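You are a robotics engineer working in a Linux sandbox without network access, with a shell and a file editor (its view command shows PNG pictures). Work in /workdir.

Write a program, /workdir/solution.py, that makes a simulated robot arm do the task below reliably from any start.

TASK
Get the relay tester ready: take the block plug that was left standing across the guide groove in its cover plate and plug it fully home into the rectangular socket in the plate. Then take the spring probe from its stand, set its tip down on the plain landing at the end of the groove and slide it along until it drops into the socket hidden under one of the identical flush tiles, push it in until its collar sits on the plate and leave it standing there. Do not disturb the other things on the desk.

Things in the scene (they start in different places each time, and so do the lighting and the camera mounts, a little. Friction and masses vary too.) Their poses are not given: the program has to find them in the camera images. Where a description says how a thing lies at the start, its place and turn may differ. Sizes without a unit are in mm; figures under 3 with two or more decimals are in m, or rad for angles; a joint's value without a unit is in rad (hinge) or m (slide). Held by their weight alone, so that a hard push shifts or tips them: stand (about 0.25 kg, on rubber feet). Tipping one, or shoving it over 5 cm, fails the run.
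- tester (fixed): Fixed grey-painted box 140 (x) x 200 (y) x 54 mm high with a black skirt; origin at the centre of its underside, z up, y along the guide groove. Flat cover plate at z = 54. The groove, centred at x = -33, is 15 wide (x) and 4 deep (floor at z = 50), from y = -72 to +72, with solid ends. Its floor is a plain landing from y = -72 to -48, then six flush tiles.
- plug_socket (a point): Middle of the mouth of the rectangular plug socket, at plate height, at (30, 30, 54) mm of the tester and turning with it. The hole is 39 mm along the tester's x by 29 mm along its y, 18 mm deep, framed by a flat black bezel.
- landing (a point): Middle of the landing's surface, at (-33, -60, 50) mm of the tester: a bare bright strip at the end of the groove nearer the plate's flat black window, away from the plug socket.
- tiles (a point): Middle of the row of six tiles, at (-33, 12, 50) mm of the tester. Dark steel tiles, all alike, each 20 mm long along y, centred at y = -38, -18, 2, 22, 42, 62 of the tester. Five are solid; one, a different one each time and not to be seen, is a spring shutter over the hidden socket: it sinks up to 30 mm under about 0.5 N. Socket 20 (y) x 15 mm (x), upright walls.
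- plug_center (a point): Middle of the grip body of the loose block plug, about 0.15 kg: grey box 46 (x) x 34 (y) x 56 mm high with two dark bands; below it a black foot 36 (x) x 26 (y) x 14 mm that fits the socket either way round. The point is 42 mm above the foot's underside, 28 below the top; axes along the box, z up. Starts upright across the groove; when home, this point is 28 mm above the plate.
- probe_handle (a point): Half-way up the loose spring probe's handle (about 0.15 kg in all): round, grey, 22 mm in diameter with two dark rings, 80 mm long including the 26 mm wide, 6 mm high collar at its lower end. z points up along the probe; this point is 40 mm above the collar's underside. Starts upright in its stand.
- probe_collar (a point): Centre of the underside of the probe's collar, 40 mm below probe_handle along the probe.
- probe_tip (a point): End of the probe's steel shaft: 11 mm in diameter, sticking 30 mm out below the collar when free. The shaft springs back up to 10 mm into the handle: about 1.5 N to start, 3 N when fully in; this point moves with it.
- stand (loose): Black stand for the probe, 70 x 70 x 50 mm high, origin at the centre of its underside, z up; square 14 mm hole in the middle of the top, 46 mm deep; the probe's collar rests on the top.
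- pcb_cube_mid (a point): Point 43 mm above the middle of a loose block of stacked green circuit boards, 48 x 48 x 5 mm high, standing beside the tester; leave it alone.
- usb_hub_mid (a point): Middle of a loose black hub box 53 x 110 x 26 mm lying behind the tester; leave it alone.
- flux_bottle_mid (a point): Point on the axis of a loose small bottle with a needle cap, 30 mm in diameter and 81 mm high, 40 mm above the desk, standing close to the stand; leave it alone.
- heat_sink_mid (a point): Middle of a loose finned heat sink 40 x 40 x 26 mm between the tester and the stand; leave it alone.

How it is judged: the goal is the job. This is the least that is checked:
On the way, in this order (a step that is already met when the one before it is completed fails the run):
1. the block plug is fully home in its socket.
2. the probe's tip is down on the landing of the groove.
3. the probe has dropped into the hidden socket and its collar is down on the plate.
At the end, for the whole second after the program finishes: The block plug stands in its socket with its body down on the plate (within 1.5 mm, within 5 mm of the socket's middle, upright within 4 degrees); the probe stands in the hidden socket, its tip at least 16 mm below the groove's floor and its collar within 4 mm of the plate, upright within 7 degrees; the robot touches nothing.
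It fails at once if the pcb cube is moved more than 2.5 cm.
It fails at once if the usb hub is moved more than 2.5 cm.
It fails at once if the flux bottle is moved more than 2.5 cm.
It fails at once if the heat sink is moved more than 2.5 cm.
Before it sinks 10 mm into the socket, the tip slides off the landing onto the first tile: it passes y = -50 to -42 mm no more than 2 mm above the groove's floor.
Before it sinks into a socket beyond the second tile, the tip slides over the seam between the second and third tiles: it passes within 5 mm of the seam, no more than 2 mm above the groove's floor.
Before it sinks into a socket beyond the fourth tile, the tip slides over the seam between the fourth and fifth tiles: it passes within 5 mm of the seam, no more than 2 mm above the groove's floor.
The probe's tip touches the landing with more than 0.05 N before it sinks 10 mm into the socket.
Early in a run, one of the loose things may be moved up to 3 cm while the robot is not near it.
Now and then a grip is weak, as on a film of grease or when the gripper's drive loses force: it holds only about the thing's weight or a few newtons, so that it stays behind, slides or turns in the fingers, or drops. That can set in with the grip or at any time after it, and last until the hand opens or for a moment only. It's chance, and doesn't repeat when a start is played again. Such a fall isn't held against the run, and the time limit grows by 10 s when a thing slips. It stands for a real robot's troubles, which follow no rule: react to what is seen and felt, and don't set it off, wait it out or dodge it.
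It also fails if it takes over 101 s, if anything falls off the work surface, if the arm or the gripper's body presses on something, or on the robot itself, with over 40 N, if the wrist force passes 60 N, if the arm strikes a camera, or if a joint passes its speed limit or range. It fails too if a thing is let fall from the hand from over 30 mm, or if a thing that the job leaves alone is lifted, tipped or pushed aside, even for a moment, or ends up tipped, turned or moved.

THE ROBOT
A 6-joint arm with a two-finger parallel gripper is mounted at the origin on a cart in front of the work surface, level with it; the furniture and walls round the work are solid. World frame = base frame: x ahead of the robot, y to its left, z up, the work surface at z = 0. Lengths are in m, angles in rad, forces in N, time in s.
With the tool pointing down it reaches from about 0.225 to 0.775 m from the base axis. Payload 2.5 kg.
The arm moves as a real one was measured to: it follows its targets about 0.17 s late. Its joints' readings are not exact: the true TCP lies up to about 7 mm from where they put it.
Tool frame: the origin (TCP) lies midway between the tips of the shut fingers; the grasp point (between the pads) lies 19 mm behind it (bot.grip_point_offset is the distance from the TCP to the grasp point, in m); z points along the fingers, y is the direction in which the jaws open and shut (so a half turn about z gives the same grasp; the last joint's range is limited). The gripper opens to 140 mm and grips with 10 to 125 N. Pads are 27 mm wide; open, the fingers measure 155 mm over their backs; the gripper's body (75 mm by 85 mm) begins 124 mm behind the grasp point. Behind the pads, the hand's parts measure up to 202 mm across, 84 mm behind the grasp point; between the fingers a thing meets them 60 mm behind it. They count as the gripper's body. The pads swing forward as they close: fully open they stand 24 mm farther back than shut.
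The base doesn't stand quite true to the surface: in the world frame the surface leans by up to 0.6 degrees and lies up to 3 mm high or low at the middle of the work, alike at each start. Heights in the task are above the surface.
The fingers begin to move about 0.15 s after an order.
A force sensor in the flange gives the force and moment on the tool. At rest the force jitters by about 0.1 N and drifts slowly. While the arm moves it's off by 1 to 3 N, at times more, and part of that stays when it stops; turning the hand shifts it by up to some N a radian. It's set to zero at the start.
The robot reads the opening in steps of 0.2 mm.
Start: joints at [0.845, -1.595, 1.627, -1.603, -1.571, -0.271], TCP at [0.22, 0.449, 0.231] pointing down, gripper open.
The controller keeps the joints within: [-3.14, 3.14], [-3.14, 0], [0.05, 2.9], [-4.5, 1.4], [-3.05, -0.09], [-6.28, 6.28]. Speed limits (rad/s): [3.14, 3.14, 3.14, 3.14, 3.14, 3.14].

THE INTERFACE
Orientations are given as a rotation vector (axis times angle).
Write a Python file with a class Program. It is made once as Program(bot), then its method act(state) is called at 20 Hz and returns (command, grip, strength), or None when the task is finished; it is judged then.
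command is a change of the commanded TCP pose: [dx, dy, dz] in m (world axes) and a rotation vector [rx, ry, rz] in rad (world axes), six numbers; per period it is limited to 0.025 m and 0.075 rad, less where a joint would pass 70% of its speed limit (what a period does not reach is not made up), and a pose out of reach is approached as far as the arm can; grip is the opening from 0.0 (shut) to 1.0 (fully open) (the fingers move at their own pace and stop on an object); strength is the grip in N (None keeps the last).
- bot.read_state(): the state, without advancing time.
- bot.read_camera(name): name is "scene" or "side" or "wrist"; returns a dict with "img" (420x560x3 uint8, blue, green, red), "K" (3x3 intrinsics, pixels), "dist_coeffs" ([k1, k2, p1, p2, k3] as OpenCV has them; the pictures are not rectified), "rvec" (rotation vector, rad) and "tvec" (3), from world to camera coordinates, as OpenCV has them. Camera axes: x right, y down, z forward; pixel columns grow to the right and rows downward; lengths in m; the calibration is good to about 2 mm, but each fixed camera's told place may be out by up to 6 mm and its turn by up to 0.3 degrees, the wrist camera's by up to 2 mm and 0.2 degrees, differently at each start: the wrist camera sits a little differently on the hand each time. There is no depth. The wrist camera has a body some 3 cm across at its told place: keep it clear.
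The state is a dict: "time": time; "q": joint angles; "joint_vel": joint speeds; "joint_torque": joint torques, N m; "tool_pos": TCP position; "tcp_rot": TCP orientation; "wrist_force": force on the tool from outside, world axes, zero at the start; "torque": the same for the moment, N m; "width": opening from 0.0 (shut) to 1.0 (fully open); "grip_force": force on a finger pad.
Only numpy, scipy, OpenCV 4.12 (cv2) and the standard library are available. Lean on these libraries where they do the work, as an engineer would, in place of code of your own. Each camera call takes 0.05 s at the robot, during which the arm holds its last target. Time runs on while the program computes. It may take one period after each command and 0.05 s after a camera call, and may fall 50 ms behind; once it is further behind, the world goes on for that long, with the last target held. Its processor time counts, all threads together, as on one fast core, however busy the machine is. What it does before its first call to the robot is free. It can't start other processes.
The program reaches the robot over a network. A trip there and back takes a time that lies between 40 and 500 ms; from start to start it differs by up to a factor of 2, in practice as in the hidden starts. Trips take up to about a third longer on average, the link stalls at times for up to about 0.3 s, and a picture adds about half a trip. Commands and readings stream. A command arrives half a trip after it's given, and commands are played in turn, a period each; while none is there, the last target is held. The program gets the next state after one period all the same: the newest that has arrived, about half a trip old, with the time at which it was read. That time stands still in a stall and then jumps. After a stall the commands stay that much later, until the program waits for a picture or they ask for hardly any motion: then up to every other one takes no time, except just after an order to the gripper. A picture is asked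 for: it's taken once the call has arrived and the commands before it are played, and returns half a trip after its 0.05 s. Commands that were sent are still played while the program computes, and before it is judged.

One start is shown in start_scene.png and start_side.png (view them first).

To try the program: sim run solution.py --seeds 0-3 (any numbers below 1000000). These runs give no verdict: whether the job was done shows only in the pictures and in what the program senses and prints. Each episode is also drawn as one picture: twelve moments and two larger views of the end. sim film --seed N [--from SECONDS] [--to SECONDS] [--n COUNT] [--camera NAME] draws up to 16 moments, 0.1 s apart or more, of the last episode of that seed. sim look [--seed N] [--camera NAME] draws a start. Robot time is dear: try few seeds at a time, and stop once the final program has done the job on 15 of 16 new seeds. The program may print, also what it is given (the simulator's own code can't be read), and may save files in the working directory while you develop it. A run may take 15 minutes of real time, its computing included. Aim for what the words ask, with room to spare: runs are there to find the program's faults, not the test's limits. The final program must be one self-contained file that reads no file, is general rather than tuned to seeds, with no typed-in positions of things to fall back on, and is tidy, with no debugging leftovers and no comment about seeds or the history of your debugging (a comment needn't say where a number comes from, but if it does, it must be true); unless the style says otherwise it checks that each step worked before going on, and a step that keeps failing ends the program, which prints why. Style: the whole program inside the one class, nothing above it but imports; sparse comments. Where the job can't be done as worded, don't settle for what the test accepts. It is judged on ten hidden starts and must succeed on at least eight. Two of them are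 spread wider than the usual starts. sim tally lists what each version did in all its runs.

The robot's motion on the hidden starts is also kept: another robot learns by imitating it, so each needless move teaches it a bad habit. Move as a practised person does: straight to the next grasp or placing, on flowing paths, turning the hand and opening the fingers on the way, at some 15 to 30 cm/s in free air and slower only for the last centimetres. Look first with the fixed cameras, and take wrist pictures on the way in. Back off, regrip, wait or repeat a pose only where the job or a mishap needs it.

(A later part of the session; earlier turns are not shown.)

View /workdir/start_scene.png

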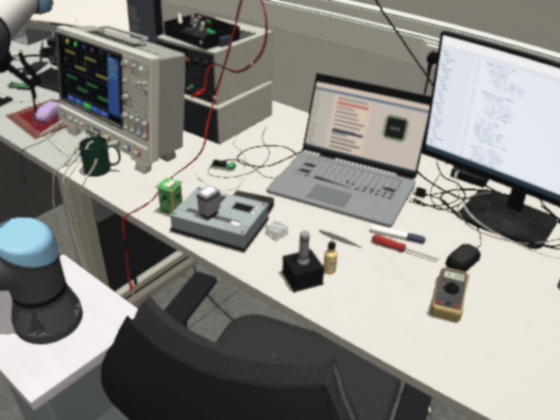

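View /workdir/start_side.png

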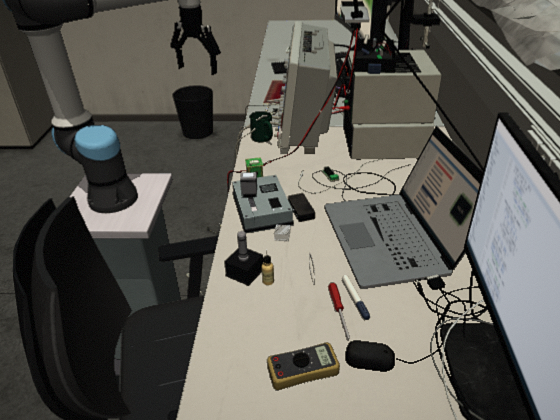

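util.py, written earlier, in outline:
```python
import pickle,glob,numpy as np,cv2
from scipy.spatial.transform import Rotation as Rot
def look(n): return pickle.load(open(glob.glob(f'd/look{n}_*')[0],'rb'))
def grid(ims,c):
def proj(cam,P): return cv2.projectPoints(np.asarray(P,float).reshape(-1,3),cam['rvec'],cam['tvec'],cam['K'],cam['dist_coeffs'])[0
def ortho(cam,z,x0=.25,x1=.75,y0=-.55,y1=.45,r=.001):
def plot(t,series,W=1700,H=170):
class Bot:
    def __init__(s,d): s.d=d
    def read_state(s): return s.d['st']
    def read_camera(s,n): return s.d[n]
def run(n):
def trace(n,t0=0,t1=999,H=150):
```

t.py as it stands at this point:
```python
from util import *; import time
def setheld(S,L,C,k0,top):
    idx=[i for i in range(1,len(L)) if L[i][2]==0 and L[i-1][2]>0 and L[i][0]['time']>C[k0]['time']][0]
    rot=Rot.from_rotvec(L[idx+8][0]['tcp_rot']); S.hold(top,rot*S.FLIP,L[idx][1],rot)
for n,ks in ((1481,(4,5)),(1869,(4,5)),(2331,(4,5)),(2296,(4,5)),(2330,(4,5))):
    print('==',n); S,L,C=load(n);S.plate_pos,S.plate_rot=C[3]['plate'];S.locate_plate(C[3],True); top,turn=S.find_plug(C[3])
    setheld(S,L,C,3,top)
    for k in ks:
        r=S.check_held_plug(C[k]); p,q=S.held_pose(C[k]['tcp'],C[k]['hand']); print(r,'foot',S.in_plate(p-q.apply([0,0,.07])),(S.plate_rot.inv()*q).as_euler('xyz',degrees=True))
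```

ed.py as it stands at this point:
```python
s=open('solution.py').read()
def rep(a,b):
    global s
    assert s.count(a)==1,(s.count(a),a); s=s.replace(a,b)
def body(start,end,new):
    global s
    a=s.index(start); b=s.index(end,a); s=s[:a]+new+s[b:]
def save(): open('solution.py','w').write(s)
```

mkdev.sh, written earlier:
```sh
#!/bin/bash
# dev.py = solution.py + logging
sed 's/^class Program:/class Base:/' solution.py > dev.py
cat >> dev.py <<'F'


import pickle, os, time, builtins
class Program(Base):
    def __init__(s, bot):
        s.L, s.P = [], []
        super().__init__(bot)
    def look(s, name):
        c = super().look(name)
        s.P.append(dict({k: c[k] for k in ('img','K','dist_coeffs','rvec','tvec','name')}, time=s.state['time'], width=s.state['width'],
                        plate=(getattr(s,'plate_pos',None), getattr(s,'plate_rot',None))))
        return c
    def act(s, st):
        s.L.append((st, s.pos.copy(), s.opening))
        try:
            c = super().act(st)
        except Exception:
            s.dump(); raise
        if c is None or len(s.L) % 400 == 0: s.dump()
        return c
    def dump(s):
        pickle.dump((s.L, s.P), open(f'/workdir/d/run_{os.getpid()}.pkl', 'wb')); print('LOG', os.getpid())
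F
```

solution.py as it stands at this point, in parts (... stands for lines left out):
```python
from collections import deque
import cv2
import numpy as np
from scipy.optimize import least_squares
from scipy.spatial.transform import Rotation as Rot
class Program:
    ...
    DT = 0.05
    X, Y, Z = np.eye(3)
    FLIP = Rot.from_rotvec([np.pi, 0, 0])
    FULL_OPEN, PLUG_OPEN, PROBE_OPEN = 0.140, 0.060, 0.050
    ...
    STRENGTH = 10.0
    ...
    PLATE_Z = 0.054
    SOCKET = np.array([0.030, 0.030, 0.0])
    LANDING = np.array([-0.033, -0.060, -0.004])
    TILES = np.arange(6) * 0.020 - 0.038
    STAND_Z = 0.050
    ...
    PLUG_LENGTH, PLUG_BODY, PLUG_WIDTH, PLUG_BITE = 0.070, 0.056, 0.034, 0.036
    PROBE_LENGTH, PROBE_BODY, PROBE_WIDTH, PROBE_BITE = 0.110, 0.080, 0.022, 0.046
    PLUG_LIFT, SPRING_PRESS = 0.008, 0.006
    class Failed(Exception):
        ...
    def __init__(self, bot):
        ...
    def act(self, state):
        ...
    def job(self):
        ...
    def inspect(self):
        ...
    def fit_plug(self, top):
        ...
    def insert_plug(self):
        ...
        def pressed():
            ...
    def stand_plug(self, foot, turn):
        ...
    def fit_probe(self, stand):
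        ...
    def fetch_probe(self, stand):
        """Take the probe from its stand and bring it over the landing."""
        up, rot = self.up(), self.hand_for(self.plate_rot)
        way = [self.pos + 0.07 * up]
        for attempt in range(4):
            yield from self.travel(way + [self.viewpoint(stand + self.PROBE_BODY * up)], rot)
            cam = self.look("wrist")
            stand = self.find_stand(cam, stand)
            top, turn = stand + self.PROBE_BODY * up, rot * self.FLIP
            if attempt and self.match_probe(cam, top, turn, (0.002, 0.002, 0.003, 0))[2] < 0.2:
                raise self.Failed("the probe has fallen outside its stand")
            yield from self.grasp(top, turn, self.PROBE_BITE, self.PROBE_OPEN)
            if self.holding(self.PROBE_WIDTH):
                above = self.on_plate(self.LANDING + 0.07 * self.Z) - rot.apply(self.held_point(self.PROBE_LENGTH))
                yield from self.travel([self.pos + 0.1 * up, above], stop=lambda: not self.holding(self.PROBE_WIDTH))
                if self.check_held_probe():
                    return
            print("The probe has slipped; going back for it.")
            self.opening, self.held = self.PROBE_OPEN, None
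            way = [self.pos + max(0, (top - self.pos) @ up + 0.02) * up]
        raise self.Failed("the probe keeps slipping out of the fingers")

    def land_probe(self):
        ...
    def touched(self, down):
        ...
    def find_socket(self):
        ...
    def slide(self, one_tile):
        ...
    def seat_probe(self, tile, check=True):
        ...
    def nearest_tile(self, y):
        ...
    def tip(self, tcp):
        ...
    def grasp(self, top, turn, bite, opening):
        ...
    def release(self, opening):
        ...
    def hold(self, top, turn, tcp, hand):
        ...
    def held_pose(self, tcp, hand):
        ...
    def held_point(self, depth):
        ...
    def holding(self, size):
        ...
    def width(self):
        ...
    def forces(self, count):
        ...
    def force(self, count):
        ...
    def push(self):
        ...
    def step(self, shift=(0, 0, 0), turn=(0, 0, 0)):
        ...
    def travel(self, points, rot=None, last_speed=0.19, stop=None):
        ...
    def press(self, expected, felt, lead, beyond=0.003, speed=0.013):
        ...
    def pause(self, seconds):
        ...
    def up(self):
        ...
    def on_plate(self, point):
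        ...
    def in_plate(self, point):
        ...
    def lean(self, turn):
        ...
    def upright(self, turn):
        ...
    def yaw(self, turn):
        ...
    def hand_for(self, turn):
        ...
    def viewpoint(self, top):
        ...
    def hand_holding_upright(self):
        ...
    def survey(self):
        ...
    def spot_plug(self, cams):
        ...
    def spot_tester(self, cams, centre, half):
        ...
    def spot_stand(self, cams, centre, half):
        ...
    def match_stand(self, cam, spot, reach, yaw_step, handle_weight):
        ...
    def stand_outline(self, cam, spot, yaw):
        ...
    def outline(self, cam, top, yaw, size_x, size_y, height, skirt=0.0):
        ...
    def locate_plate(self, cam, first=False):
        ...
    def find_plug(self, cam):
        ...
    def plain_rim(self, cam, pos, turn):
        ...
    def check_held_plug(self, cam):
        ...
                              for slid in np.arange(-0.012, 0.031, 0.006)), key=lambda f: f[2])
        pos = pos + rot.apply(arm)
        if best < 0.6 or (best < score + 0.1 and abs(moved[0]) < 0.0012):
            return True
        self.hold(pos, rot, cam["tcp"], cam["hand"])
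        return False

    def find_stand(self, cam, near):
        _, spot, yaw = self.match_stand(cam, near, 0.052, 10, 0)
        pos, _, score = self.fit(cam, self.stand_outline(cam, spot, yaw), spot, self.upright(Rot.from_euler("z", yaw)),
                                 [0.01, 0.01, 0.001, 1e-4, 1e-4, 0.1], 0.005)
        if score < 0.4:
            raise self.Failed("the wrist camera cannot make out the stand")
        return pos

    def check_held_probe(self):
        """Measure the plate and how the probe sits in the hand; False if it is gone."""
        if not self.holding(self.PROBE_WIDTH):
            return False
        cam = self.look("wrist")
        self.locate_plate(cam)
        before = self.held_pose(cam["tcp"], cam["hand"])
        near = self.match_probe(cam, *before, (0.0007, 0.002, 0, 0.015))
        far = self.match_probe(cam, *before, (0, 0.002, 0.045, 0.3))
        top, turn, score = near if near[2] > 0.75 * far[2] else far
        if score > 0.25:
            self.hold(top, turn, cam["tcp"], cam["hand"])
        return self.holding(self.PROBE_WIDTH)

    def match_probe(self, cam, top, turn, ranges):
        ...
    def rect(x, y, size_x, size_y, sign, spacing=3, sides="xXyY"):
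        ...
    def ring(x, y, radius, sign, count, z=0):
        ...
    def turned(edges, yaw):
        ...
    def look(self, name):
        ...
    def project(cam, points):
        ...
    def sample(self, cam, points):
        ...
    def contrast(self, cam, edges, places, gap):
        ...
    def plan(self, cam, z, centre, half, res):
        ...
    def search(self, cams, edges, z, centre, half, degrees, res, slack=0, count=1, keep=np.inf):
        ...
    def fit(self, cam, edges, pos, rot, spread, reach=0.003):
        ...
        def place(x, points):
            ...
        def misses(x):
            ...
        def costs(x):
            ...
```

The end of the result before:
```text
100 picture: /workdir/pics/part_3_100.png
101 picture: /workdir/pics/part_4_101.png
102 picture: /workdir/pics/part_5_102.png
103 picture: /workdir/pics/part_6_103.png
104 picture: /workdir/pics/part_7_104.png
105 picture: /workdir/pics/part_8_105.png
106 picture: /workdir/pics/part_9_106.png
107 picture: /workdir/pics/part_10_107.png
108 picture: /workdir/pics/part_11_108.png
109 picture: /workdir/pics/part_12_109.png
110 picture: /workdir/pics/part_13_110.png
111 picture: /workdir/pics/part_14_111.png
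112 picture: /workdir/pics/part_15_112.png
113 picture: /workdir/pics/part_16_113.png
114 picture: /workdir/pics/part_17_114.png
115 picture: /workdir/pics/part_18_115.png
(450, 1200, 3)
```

```bash
cd /workdir; python3 - <<'E'
from util import *
ims=[]
for l in open('films.txt'):
    im=cv2.imread(l.split()[-1]); a,b=im[:,:600],im[:,600:]
    g=lambda x:cv2.cvtColor(x,cv2.COLOR_BGR2GRAY)
    o=np.dstack([g(a),g(a),g(b)])[140:370,205:365]; o=cv2.resize(o,None,fx=2.2,fy=2.2,interpolation=cv2.INTER_CUBIC); cv2.putText(o,l.split()[0],(5,20),0,.7,(0,255,255),2); ims.append(o)
cv2.imwrite('a.png',grid(ims[:8],4)); cv2.imwrite('b.png',grid(ims[8:],4))
E
```

View /workdir/a.png

View /workdir/b.png

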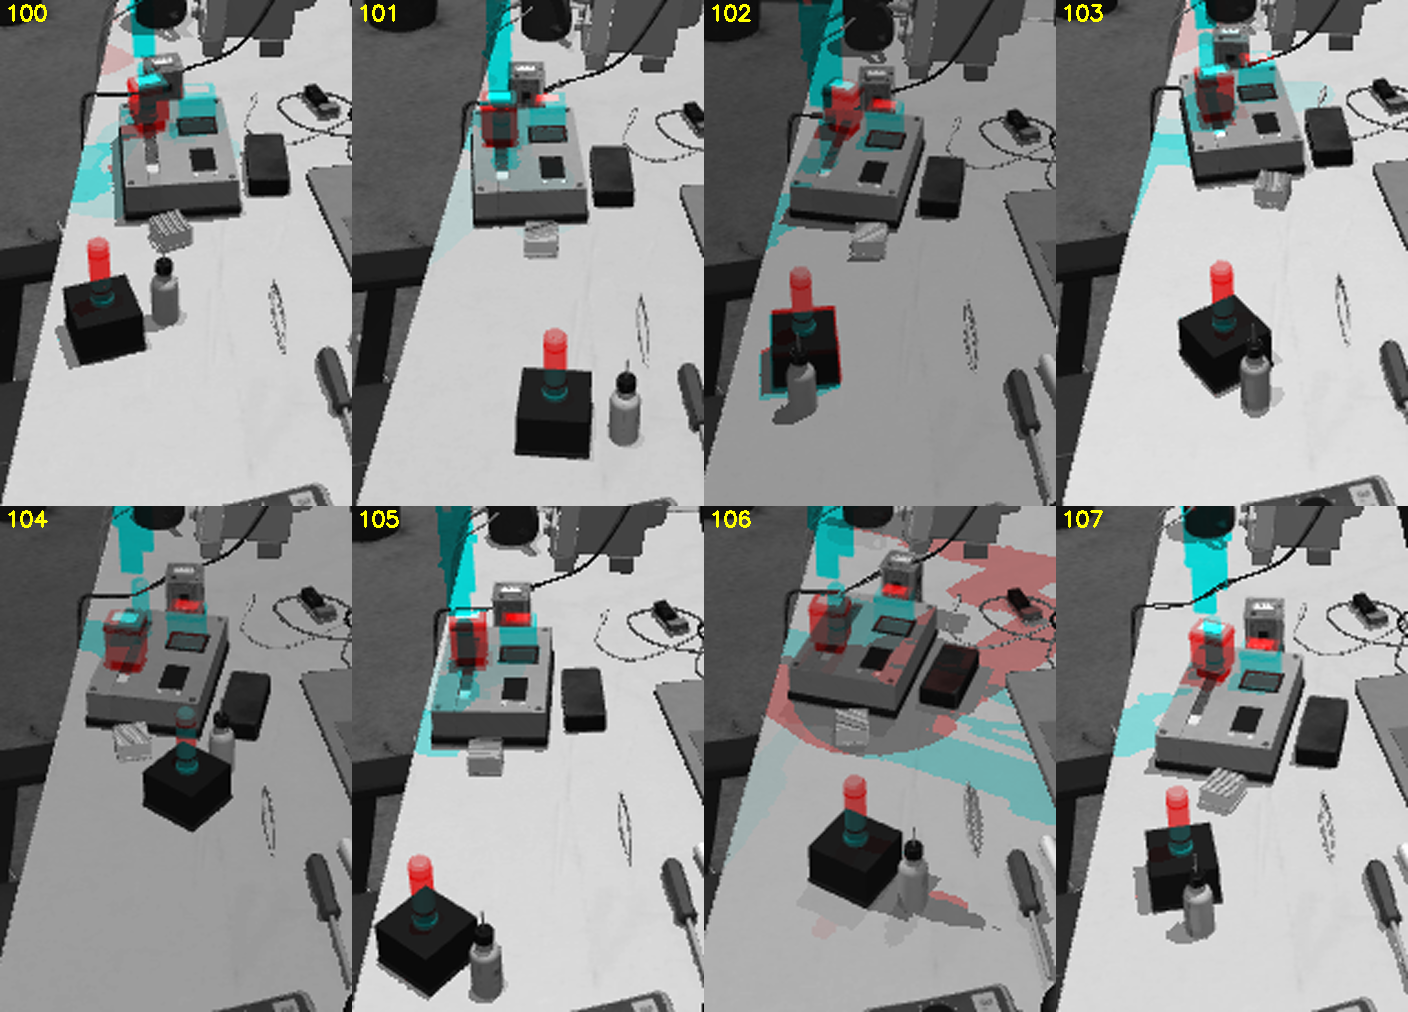

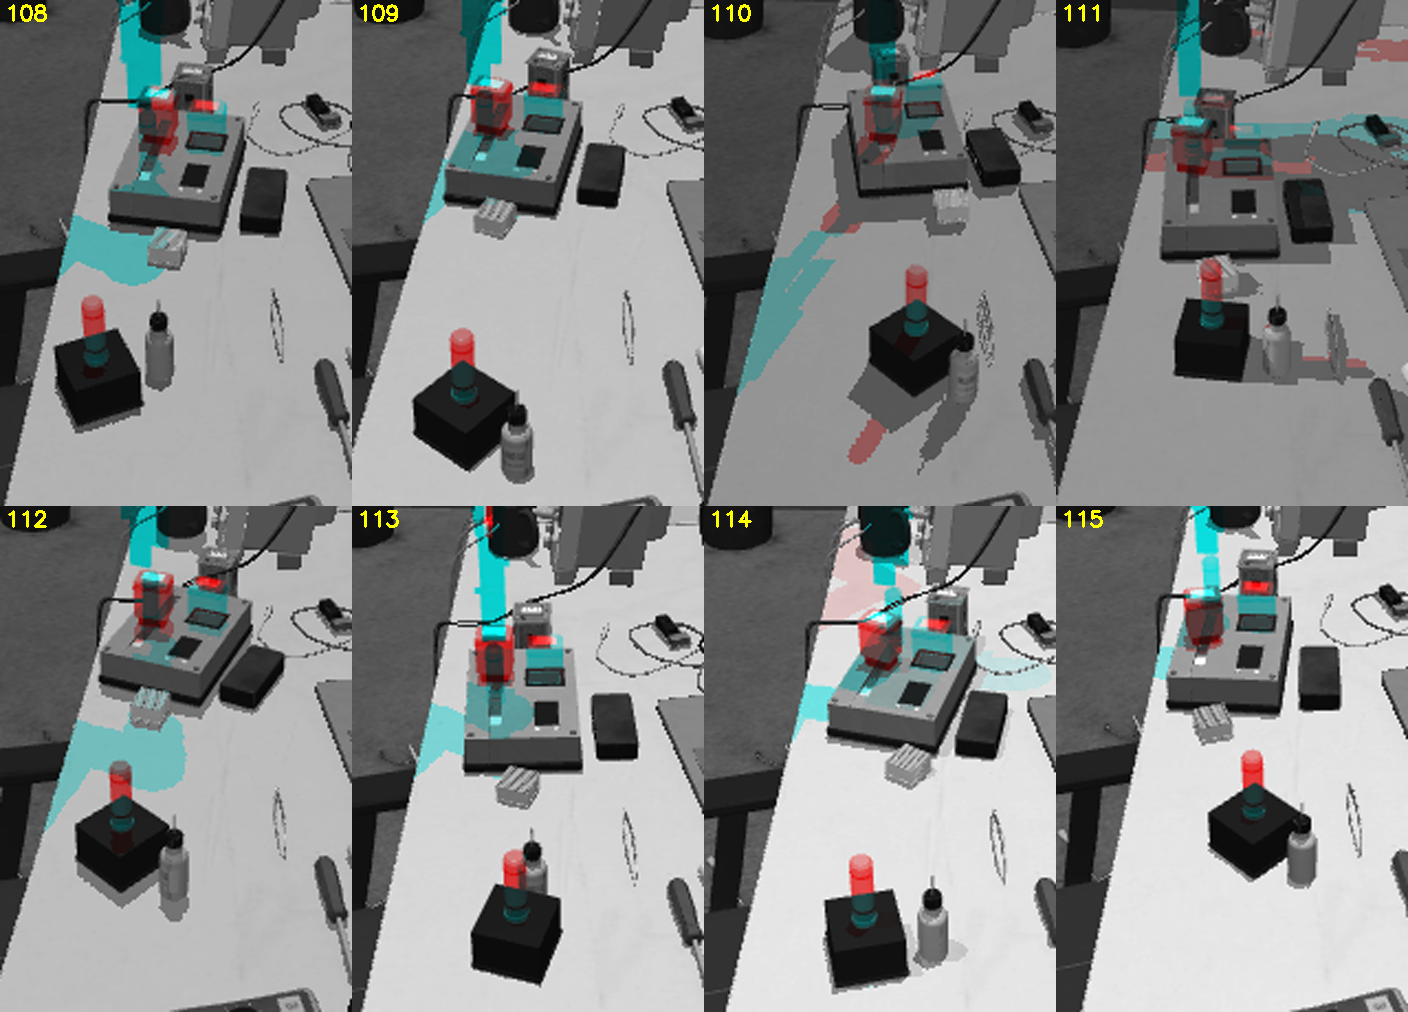

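```bash
cd /workdir; for t in "0 10" "10 17"; do set -- $t; sim film --seed 102 --from $1 --to $2 --n 2 --camera side; done | tee films2.txt; sim film --seed 102 --from 11.5 --to 16 --n 16 --camera wrist | tee -a films2.txt; python3 - <<'E'
from util import *
ims=[]; F=[l.split()[-1] for l in open('films2.txt')]
for f in F[:2]:
    im=cv2.imread(f); a,b=im[:,:600],im[:,600:]
    g=lambda x:cv2.cvtColor(x,cv2.COLOR_BGR2GRAY)
    ims.append(cv2.resize(np.dstack([g(a),g(a),g(b)])[240:340,205:355],None,fx=4,fy=4,interpolation=cv2.INTER_CUBIC))
cv2.imwrite('a.png',np.vstack([np.hstack(ims),cv2.imread(F[2])]))
E
```

View /workdir/a.png

```text
picture: /workdir/pics/part_19_102.png
picture: /workdir/pics/part_20_102.png
picture: /workdir/pics/part_21_102.png
```

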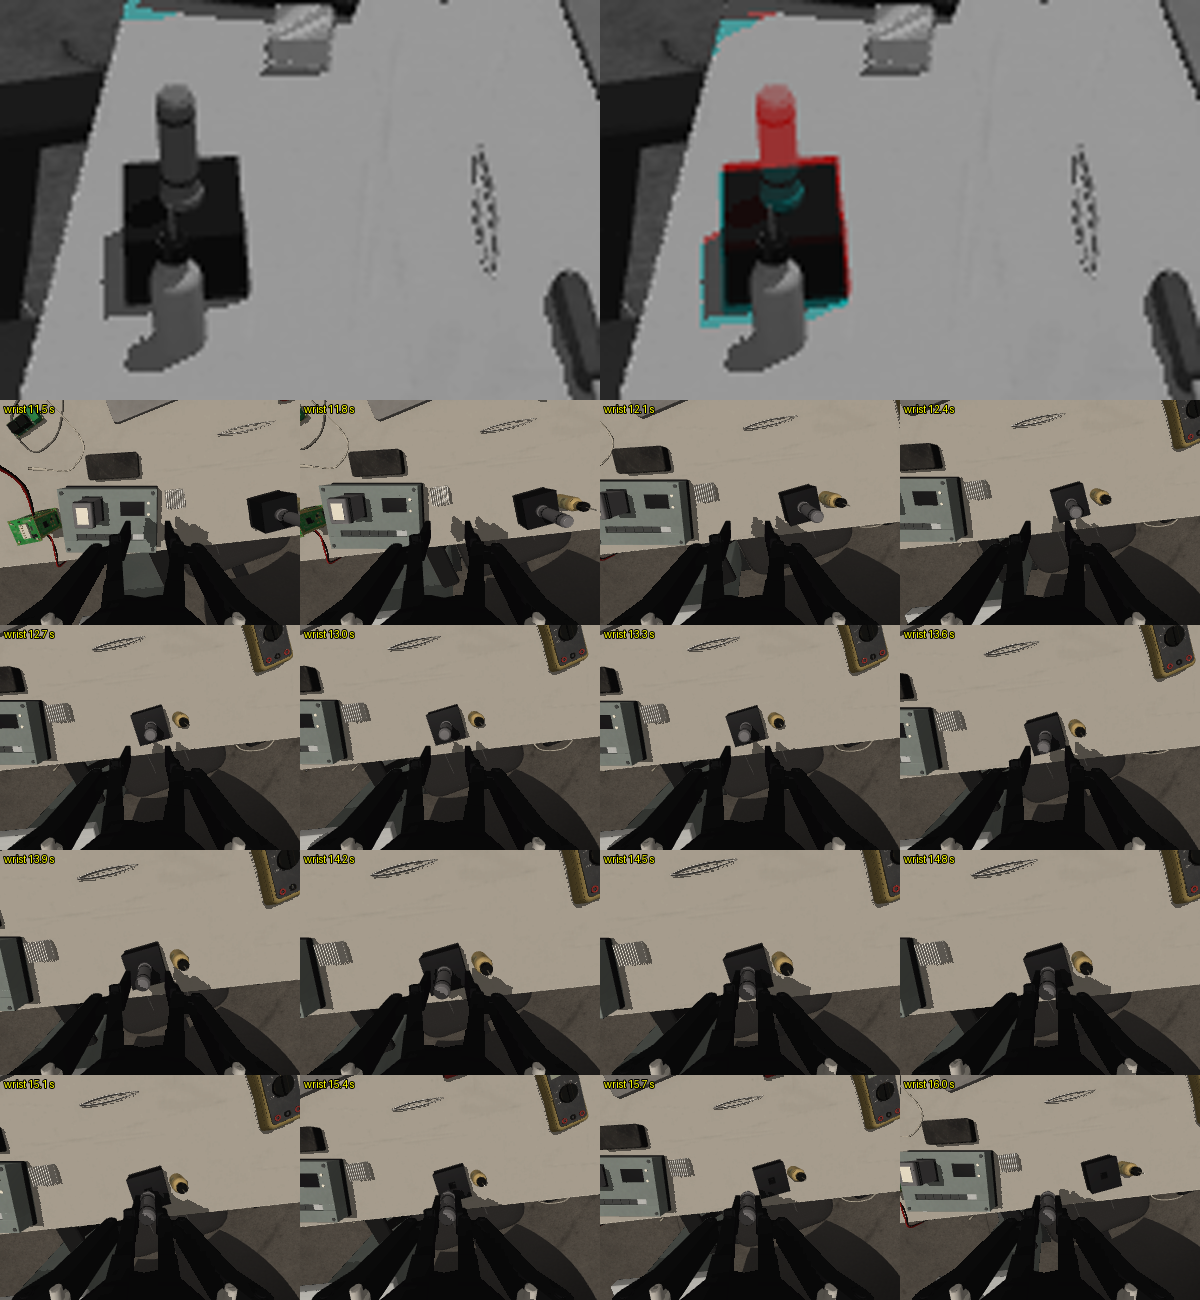

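```bash
cd /workdir; ./mkdev.sh; sim run dev.py --seeds 102 | tee o.txt; cat > t.py <<'E'
from util import *; import re,time
ims=[]
for f in sorted(glob.glob('d/run_*')):
    n=re.findall(r'\d+',f)[0]
    try: S,L,C=load(n)
    except Exception: continue
    ks=[k for k in range(4,len(C)) if C[k]['tcp'][1]<-.2 and C[k]['tcp'][2]>.14 and C[k]['width']>.3]
    if not ks: continue
    c=C[ks[0]]; S.plate_pos,S.plate_rot=c['plate']
    near=S.on_plate(S.in_plate(c['tcp'])*[1,1,0]+[.01,0,-.004]); p=S.find_stand(c,near); turn=S.hand_for(S.plate_rot)*S.FLIP
    t=time.time(); q,_,s=S.match_probe(c,p+.08*S.up(),turn,(.012,.012,0,0)); t=time.time()-t
    s0=S.match_probe(c,p+.08*S.up(),turn,(.002,.002,0,0))[2]
    print(n,p,'%.2f %.2f'%(s0,s),((q-p-.08*S.up())*1000).round(1),'%.3f'%t)
    last=(S,c,p)
S,c,p=last; u=S.project(c,p).astype(int); cv2.imwrite('a.png',cv2.resize(c['img'][u[1]-60:u[1]+60,u[0]-70:u[0]+70],None,fx=6,fy=6,interpolation=cv2.INTER_CUBIC))
E
python3 t.py
```

View /workdir/a.png

```text
seed 102: stopped at 0.33 s: the program stopped with an error, or used up its computing time (0.33 s)
  peaks (forces smoothed over 0.04 s; joint_speed as a share of its limit): {'wrist_N': 0.03, 'joint_speed': 0.0}
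  printed:
    Traceback (most recent call last):
      File "/workdir/dev.py", line 737, in act
        return super().act(st)
               ~~~~~~~~~~~^^^^
      File "/workdir/dev.py", line 62, in act
        command = next(self.steps)
      File "/workdir/dev.py", line 71, in job
        plug, stand = self.survey()
                      ~~~~~~~~~~~^^
      File "/workdir/dev.py", line 429, in survey
        self.look("wrist")
        ~~~~~~~~~^^^^^^^^^
      File "/workdir/dev.py", line 732, in look
        s.F.write(pickle.dumps(dict({k: c[k] for k in ('img','K','dist_coeffs','rvec','tvec','name')}, time=s.state['time'], width=s.state['width'],
                                        ~^^^
    KeyError: 'name'
    LOG 3211
1 run
1393 [ 0.5109 -0.261   0.0543] 0.63 0.63 [-0.   0.2 -0. ] 0.005
1394 [ 0.5104 -0.3467  0.0546] 0.74 0.74 [ 0.1  0.2 -0. ] 0.005
1481 [ 0.5081 -0.3409  0.0524] 0.60 0.60 [0.1 0.8 0. ] 0.004
1482 [ 0.4332 -0.3614  0.0547] 0.68 0.68 [-0.   0.5 -0. ] 0.004
1654 [ 0.5109 -0.261   0.0542] 0.54 0.54 [-0.1  0.5 -0. ] 0.004
1656 [ 0.5083 -0.3407  0.0531] 0.57 0.57 [-0.1  0.7 -0. ] 0.004
1657 [ 0.5155 -0.4105  0.0571] 0.63 0.63 [-0.2  0.  -0. ] 0.004
1659 [ 0.558  -0.4286  0.0564] 0.44 0.44 [0.1 0.3 0. ] 0.004
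1790 [ 0.4777 -0.3286  0.0531] 0.45 0.45 [ 0.1  0.2 -0. ] 0.004
1791 [ 0.558  -0.4286  0.0564] 0.50 0.50 [ 0.   0.5 -0. ] 0.005
1793 [ 0.4567 -0.3601  0.055 ] 0.51 0.51 [-0. -0.  0.] 0.004
1794 [ 0.5465 -0.4138  0.055 ] 0.76 0.76 [-0.   0.5 -0. ] 0.004
1852 [ 0.4921 -0.3921  0.0571] 0.76 0.76 [-0.3 -0.  -0. ] 0.004
1861 [ 0.4443 -0.3035  0.0538] 0.45 0.45 [-0.1  0.5 -0. ] 0.004
1877 [ 0.4295 -0.436   0.0567] 0.50 0.50 [ 0.2 -0.3  0. ] 0.004
2057 [ 0.4846 -0.4927  0.0577] 0.61 0.61 [-0.2  0.3 -0. ] 0.004
2059 [ 0.5332 -0.3937  0.0569] 0.69 0.69 [-0.2  0.  -0. ] 0.004
2060 [ 0.4276 -0.354   0.0549] 0.59 0.59 [-0.5  0.5 -0. ] 0.004
2062 [ 0.4401 -0.493   0.055 ] 0.48 0.48 [-0.2  0.  -0. ] 0.004
2090 [ 0.4183 -0.3423  0.0529] 0.56 0.56 [0.4 0.2 0. ] 0.005
2093 [ 0.4964 -0.4704  0.0555] 0.52 0.52 [-0.2  0.5 -0. ] 0.004
2106 [ 0.4757 -0.338   0.0557] 0.65 0.65 [-0.  0.  0.] 0.005
2114 [ 0.4483 -0.4064  0.053 ] 0.55 0.55 [0.2 0.  0. ] 0.004
2296 [ 0.4186 -0.3424  0.0531] 0.52 0.52 [ 0.   0.2 -0. ] 0.004
2330 [ 0.5062 -0.513   0.0563] 0.41 0.41 [0.3 0.1 0. ] 0.004
2482 [ 0.4186 -0.3424  0.0533] 0.48 0.48 [0.2 0.2 0. ] 0.005
2483 [ 0.4483 -0.4064  0.0528] 0.40 0.40 [0.2 0.  0. ] 0.004
2519 [ 0.5063 -0.513   0.0566] 0.42 0.42 [0.2 0.  0. ] 0.005
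2520 [ 0.4403 -0.4931  0.0558] 0.19 0.19 [-0.2  0.  -0. ] 0.005
```

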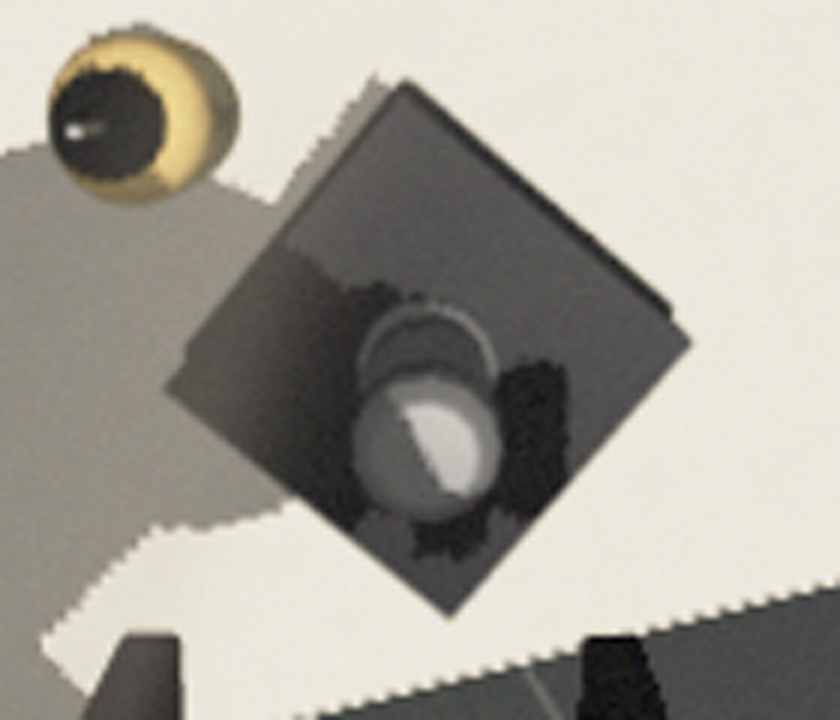

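```bash
cd /workdir; sed -i "s/,'tvec','name')}, /,'tvec')}, name=name, /" mkdev.sh; ./mkdev.sh; sim run dev.py --seeds 102 | tee o.txt; python3 t.py | tail -1
```

View /workdir/a.png

```text
seed 102: ran (25.76 s, 1.08 s of it while the program computed)
  peaks (forces smoothed over 0.04 s; joint_speed as a share of its limit): {'wrist_N': 13.26, 'joint_speed': 0.22}
  printed:
    LOG 3248
    Done: the plug is home, and the probe stands in the socket at y = -38 mm.
seed 102 drawn, picture: /workdir/pics/film_66_102.png
1 run
3248 [ 0.4431 -0.3688  0.0525] 0.43 0.43 [0.4 0.5 0. ] 0.005
```

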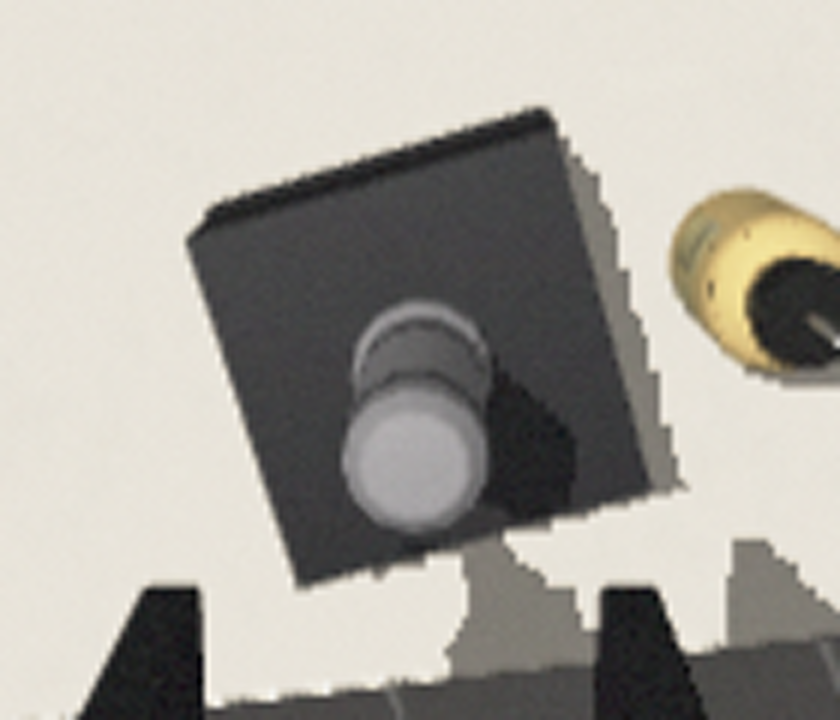

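```bash
cd /workdir; cat > t2.py <<'E'
from util import *; import re,time
rng=np.random.default_rng(0); bad=tot=0; worst=0; T=0
for f in sorted(glob.glob('d/run_*')):
    n=re.findall(r'\d+',f)[0]
    try: S,L,C=load(n)
    except Exception: continue
    ks=[k for k in range(4,len(C)) if C[k]['tcp'][1]<-.2 and C[k]['tcp'][2]>.14 and C[k]['width']>.3]
    if not ks: continue
    c=C[ks[0]]; S.plate_pos,S.plate_rot=c['plate']
    near=S.on_plate(S.in_plate(c['tcp'])*[1,1,0]+[.01,0,-.004]); t=time.time()
    P=np.array([S.find_stand(c,near+np.r_[rng.uniform(-.022,.022,2),0]) for _ in range(20)]); T=max(T,(time.time()-t)/20)
    e=np.linalg.norm((P-np.median(P,0))[:,:2],axis=1)*1000; bad+=(e>1.5).sum(); tot+=20; worst=max(worst,e.max())
    if e.max()>1.5: print(n,np.sort(e)[-5:])
print(bad,tot,worst,T)
E
python3 t2.py; python3 - <<'E'
from ed import *
body('    def find_stand','    def check_held_probe','''    def find_stand(self, cam, near):
        _, spot, yaw = self.match_stand(cam, near, 0.052, 10, 0)
        turn = self.upright(Rot.from_euler("z", yaw))
        # Several starts, as one may settle on the edge of the stand's shadow.
        starts = spot + 0.004 * turn.apply([[0, 0, 0], [1, 1, 0], [1, -1, 0], [-1, 1, 0], [-1, -1, 0]])
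        pos, _, score = max((self.fit(cam, self.stand_outline(cam, start, yaw), start, turn,
                                      [0.01, 0.01, 0.001, 1e-4, 1e-4, 0.1], 0.005) for start in starts),
                            key=lambda f: f[2])
        if score < 0.4:
            raise self.Failed("the wrist camera cannot make out the stand")
        return pos

''')
rep('''            yield from self.travel(way + [self.viewpoint(stand + self.PROBE_BODY * up)], rot)
''','''            yield from self.travel(way + [stand + (self.PROBE_BODY + 0.035) * up], rot)
''')
rep('''            if attempt and self.match_probe(cam, top, turn, (0.002, 0.002, 0.003, 0))[2] < 0.2:
''','''            seen, _, score = self.match_probe(cam, top, turn, (0.008, 0.01, 0, 0))
            if score > 0.35:
                top = seen
            elif attempt and score < 0.15:
''')
save()
E
python3 t2.py; cat > t3.py <<'E'
from util import *
# ring score on an empty stand (seen in later pictures) and on blank places
import re
o=[]
for f in sorted(glob.glob('d/run_*')):
    n=re.findall(r'\d+',f)[0]
    try: S,L,C=load(n)
    except Exception: continue
    ks=[k for k in range(4,len(C)) if C[k]['tcp'][1]<-.2 and C[k]['tcp'][2]>.14 and C[k]['width']>.3]
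    if not ks: continue
    c=C[ks[0]]; S.plate_pos,S.plate_rot=c['plate']; p=S.find_stand(c,S.on_plate(S.in_plate(c['tcp'])*[1,1,0]+[.01,0,-.004]))+.08*S.up()
    o.append([S.match_probe(c,p+d,S.hand_for(S.plate_rot)*S.FLIP,(.008,.01,0,0))[2] for d in ([0,0,0],[0,.025,0],[0,-.025,0],[.025,0,0])])
o=np.array(o); print(np.sort(o[:,0]).round(2), o[:,1:].max(0))
E
python3 t3.py
```

```text
3248 [0.0038 0.004  0.0047 5.7139 5.723 ]
2 600 5.722980113013079 0.06023693084716797
0 600 0.31848899911420214 0.11715363264083863
[0.19 0.38 0.4  0.42 0.43 0.44 0.45 0.45 0.48 0.48 0.5  0.5  0.51 0.52 0.52 0.54 0.55 0.56 0.57 0.59 0.6  0.61 0.63 0.63 0.66 0.68 0.69 0.74 0.76 0.76] [0.1585 0.1281 0.1878]
```

```bash
cd /workdir; ./mkdev.sh; sim run dev.py --seeds 110,114 | tee o.txt; cat > t.py <<'E'
from util import *; import re
for f in sorted(glob.glob('d/run_*')):
    n=re.findall(r'\d+',f)[0]
    try: S,L,C=load(n)
    except Exception: continue
    if int(n)<1650 or len(C)<5 or n=='2090': continue
    S.plate_pos,S.plate_rot=C[3]['plate'];S.locate_plate(C[3],True); top,turn=S.find_plug(C[3])
    idx=[i for i in range(1,len(L)) if L[i][2]==0 and L[i-1][2]>0][0]
    rot=Rot.from_rotvec(L[idx+8][0]['tcp_rot']); S.hold(top,rot*S.FLIP,L[idx][1],rot); c=C[4]
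    top,turn=S.held_pose(c['tcp'],c['hand']); pos,r,score=S.fit(c,S.label_edges,top,turn,[0.003, 0.003, 3e-4, 1e-3, 1e-3, 0.05], 0.004)
    print(n,round(score,2),(c['hand'].inv().apply(pos-top)*1000).round(1),'lift %.1f'%((c['tcp']-L[idx][1])[2]*1000),S.check_held_plug(c))
E
python3 t.py
```

```text
seed 110: ran (32.12 s, 1.23 s of it while the program computed)
  peaks (forces smoothed over 0.04 s; joint_speed as a share of its limit): {'wrist_N': 14.53, 'joint_speed': 0.22}
  printed:
    LOG 3335
    The probe has slipped; going back for it.
    Done: the plug is home, and the probe stands in the socket at y = -38 mm.
seed 114: ran (46.34 s, 1.47 s of it while the program computed)
  peaks (forces smoothed over 0.04 s; joint_speed as a share of its limit): {'wrist_N': 21.82, 'joint_speed': 0.29}
  printed:
    LOG 3336
    The plug has slipped or jammed; letting go of it.
    The plug has slipped or jammed; letting go of it.
    Done: the plug is home, and the probe stands in the socket at y = 62 mm.
seed 110 drawn, picture: /workdir/pics/film_68_110.png
seed 114 drawn, picture: /workdir/pics/film_68_114.png
2 run
1654 0.94 [-0.4  2.  -0. ] lift 7.2 True
1656 1.0 [0.2 2.  0.1] lift 7.2 True
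1657 1.0 [-0.1  2.   0.1] lift 7.2 True
1659 1.0 [-0.5  2.4 -0.1] lift 7.2 True
1790 0.68 [1.9 2.4 0.2] lift 7.2 False
1791 1.0 [-0.5  2.4 -0.1] lift 7.2 True
1793 1.0 [-0.4  1.3  0.1] lift 7.2 True
1794 0.98 [-0.2  0.2 -0.1] lift 7.2 True
1852 1.0 [-0.6  2.6  0. ] lift 7.2 True
1861 0.98 [0.2 1.9 0. ] lift 7.2 True
1869 1.0 [-0.2 -0.3 -0. ] lift 7.1 True
1877 0.98 [-0.4  1.3 -0. ] lift 7.2 True
2057 1.0 [0.3 1.2 0. ] lift 7.2 True
2059 1.0 [-0.4  1.8 -0.1] lift 7.2 True
2060 1.0 [ 0.4  1.6 -0.1] lift 7.2 True
2062 0.98 [-0.9  0.5 -0.1] lift 7.2 True
2093 1.0 [ 0.6  1.9 -0.1] lift 7.2 True
2106 0.82 [0.3 1.8 0. ] lift 11.3 True
2114 1.0 [ 0.2 -0.1  0. ] lift 7.2 True
2296 0.9 [-0.1  1.8  0.1] lift 7.1 True
2297 1.0 [ 0.3 -0.1  0. ] lift 7.2 True
2330 0.97 [ 0.3  0.1 -0.1] lift 7.2 True
2331 1.0 [-0.6  0.5 -0.1] lift 7.2 True
2482 0.87 [-0.1  1.7  0.1] lift 4.2 True
2483 1.0 [ 0.3 -0.   0. ] lift 4.2 True
2519 1.0 [ 0.3  0.1 -0. ] lift 4.2 True
2520 1.0 [-0.6  0.5 -0.1] lift 4.2 True
3248 1.0 [-0.5  1.3  0. ] lift 4.2 True
3335 0.89 [-0.6  1.5 -0. ] lift 4.2 True
3336 0.5 [1.  1.3 0.1] lift 4.2 False
```

```bash
cd /workdir; cat > t4.py <<'E'
from util import *
S,L,C=load(3336); ims=[]
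g=lambda im:(255*(im/255.)**.8).astype(np.uint8)
S.plate_pos,S.plate_rot=C[3]['plate']
for k in range(3,min(len(C),11)):
    c=C[k]; S.locate_plate(c,k==3); r=S.find_plug(c); y0=135 if k==3 else 185
    im=g(cv2.resize(c['img'][y0:y0+110,235:330],None,fx=5,fy=5,interpolation=cv2.INTER_CUBIC))
    if r:
        print(k,c['time'],c['width']*140,S.in_plate(r[0]),(S.plate_rot.inv()*r[1]).as_euler('xyz',degrees=True))
        for u in S.project(c,r[0]+r[1].apply(S.label_edges[:,:3])): cv2.circle(im,tuple(((u-[235,y0])*5+2).astype(int)),1,(0,0,255),-1)
    ims.append(im)
cv2.imwrite('b.png',grid(ims,4)); cv2.imwrite('a.png',trace(3336,5,24))
E
python3 t4.py
```

View /workdir/b.png

View /workdir/a.png

```text
3 4.5833 60.021 [-0.0333  0.0055  0.07  ] [  0.0661   0.0021 -12.2709]
4 6.8583 33.687 [-0.0336  0.0043  0.07  ] [  0.0764   0.0023 -11.9695]
5 8.075 60.021 [-0.0335  0.0044  0.07  ] [  0.0782   0.0024 -12.0753]
6 9.625 33.687 [-0.035   0.0033  0.07  ] [  0.0819   0.003  -12.1979]
7 12.1667 33.687 [0.0394 0.0298 0.0657] [-5.3684 13.0533  0.6625]
8 15.8333 60.021 [-0.0156  0.03    0.07  ] [-0.0899  0.0259 -0.3559]
9 17.4 33.687 [-0.0172  0.0299  0.07  ] [-0.0927  0.0197 -0.5033]
```

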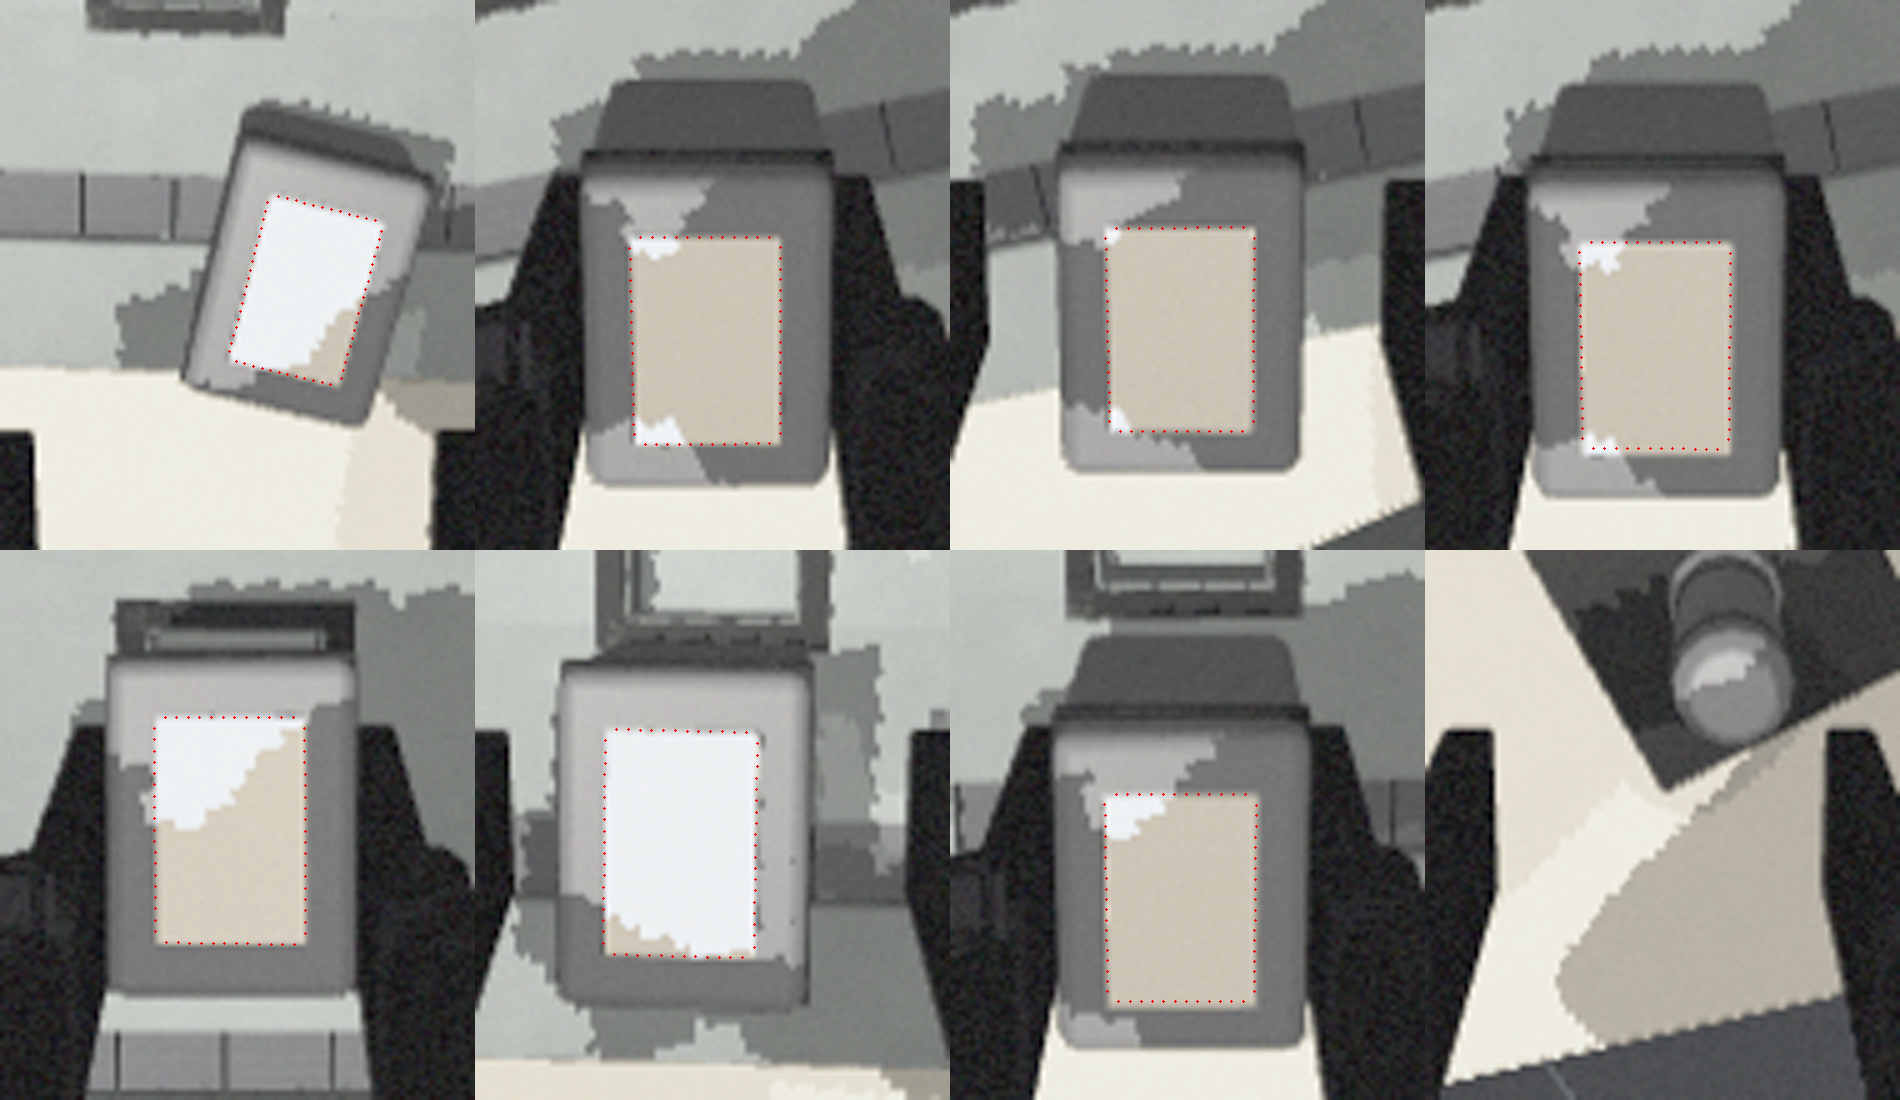

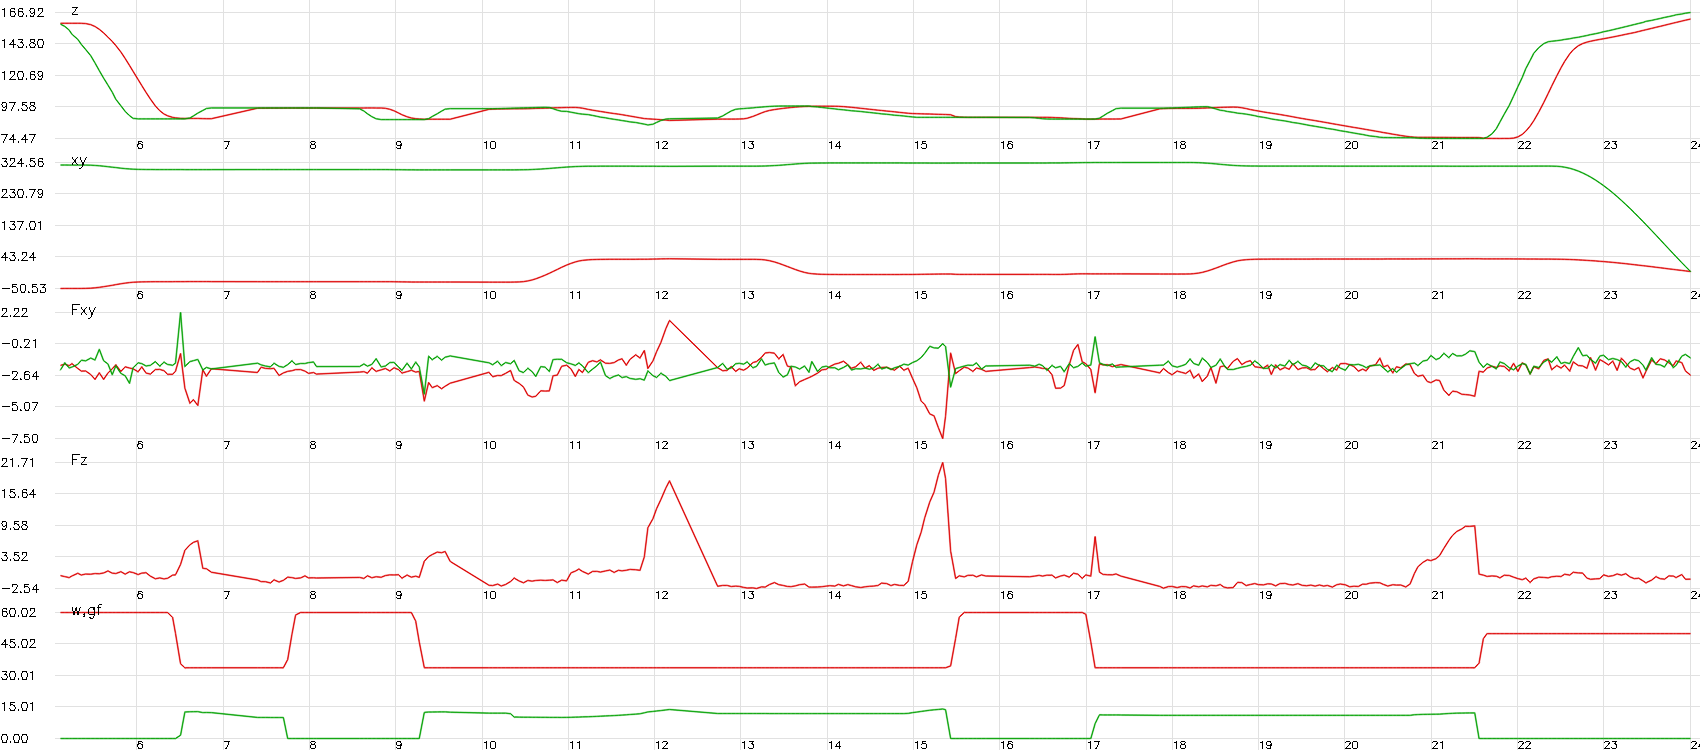

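```bash
cd /workdir; sim run solution.py --seeds 200-207 > f1.txt; sed 's/(forces smoothed.*limit)//' f1.txt | grep -v 'drawn\|printed'; sim tally | tail -1
```

```text
seed 200: ran (31.59 s, 1.19 s of it while the program computed)
  peaks : {'wrist_N': 10.04, 'joint_speed': 0.21}
    Done: the plug is home, and the probe stands in the socket at y = 22 mm.
seed 201: ran (31.24 s, 1.13 s of it while the program computed)
  peaks : {'wrist_N': 18.91, 'joint_speed': 0.25}
    Done: the plug is home, and the probe stands in the socket at y = -18 mm.
seed 202: ran (2.8 s, 0.57 s of it while the program computed)
  peaks : {'wrist_N': 0.03, 'joint_speed': 0.0}
    Giving up: the tester is not to be seen
seed 203: ran (30.21 s, 1.12 s of it while the program computed)
  peaks : {'wrist_N': 11.13, 'joint_speed': 0.23}
    Done: the plug is home, and the probe stands in the socket at y = -18 mm.
seed 204: ran (26.98 s, 1.08 s of it while the program computed)
  peaks : {'wrist_N': 15.04, 'joint_speed': 0.24}
    Done: the plug is home, and the probe stands in the socket at y = -38 mm.
seed 205: ran (37.72 s, 1.11 s of it while the program computed)
  peaks : {'wrist_N': 12.53, 'joint_speed': 0.23}
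    Done: the plug is home, and the probe stands in the socket at y = 62 mm.
seed 206: ran (27.87 s, 1.45 s of it while the program computed)
  peaks : {'wrist_N': 32.89, 'joint_speed': 0.24}
    The plug has slipped or jammed; letting go of it.
    Done: the plug is home, and the probe stands in the socket at y = -38 mm.
seed 207: ran (31.07 s, 1.18 s of it while the program computed)
  peaks : {'wrist_N': 14.44, 'joint_speed': 0.24}
    Done: the plug is home, and the probe stands in the socket at y = 22 mm.
8 run
version 18, solution.py as it stands: 8 runs, on seeds 200-207; peak wrist force 33 N, highest fall 0 mm, largest shift of a thing to be left alone 0 mm
```

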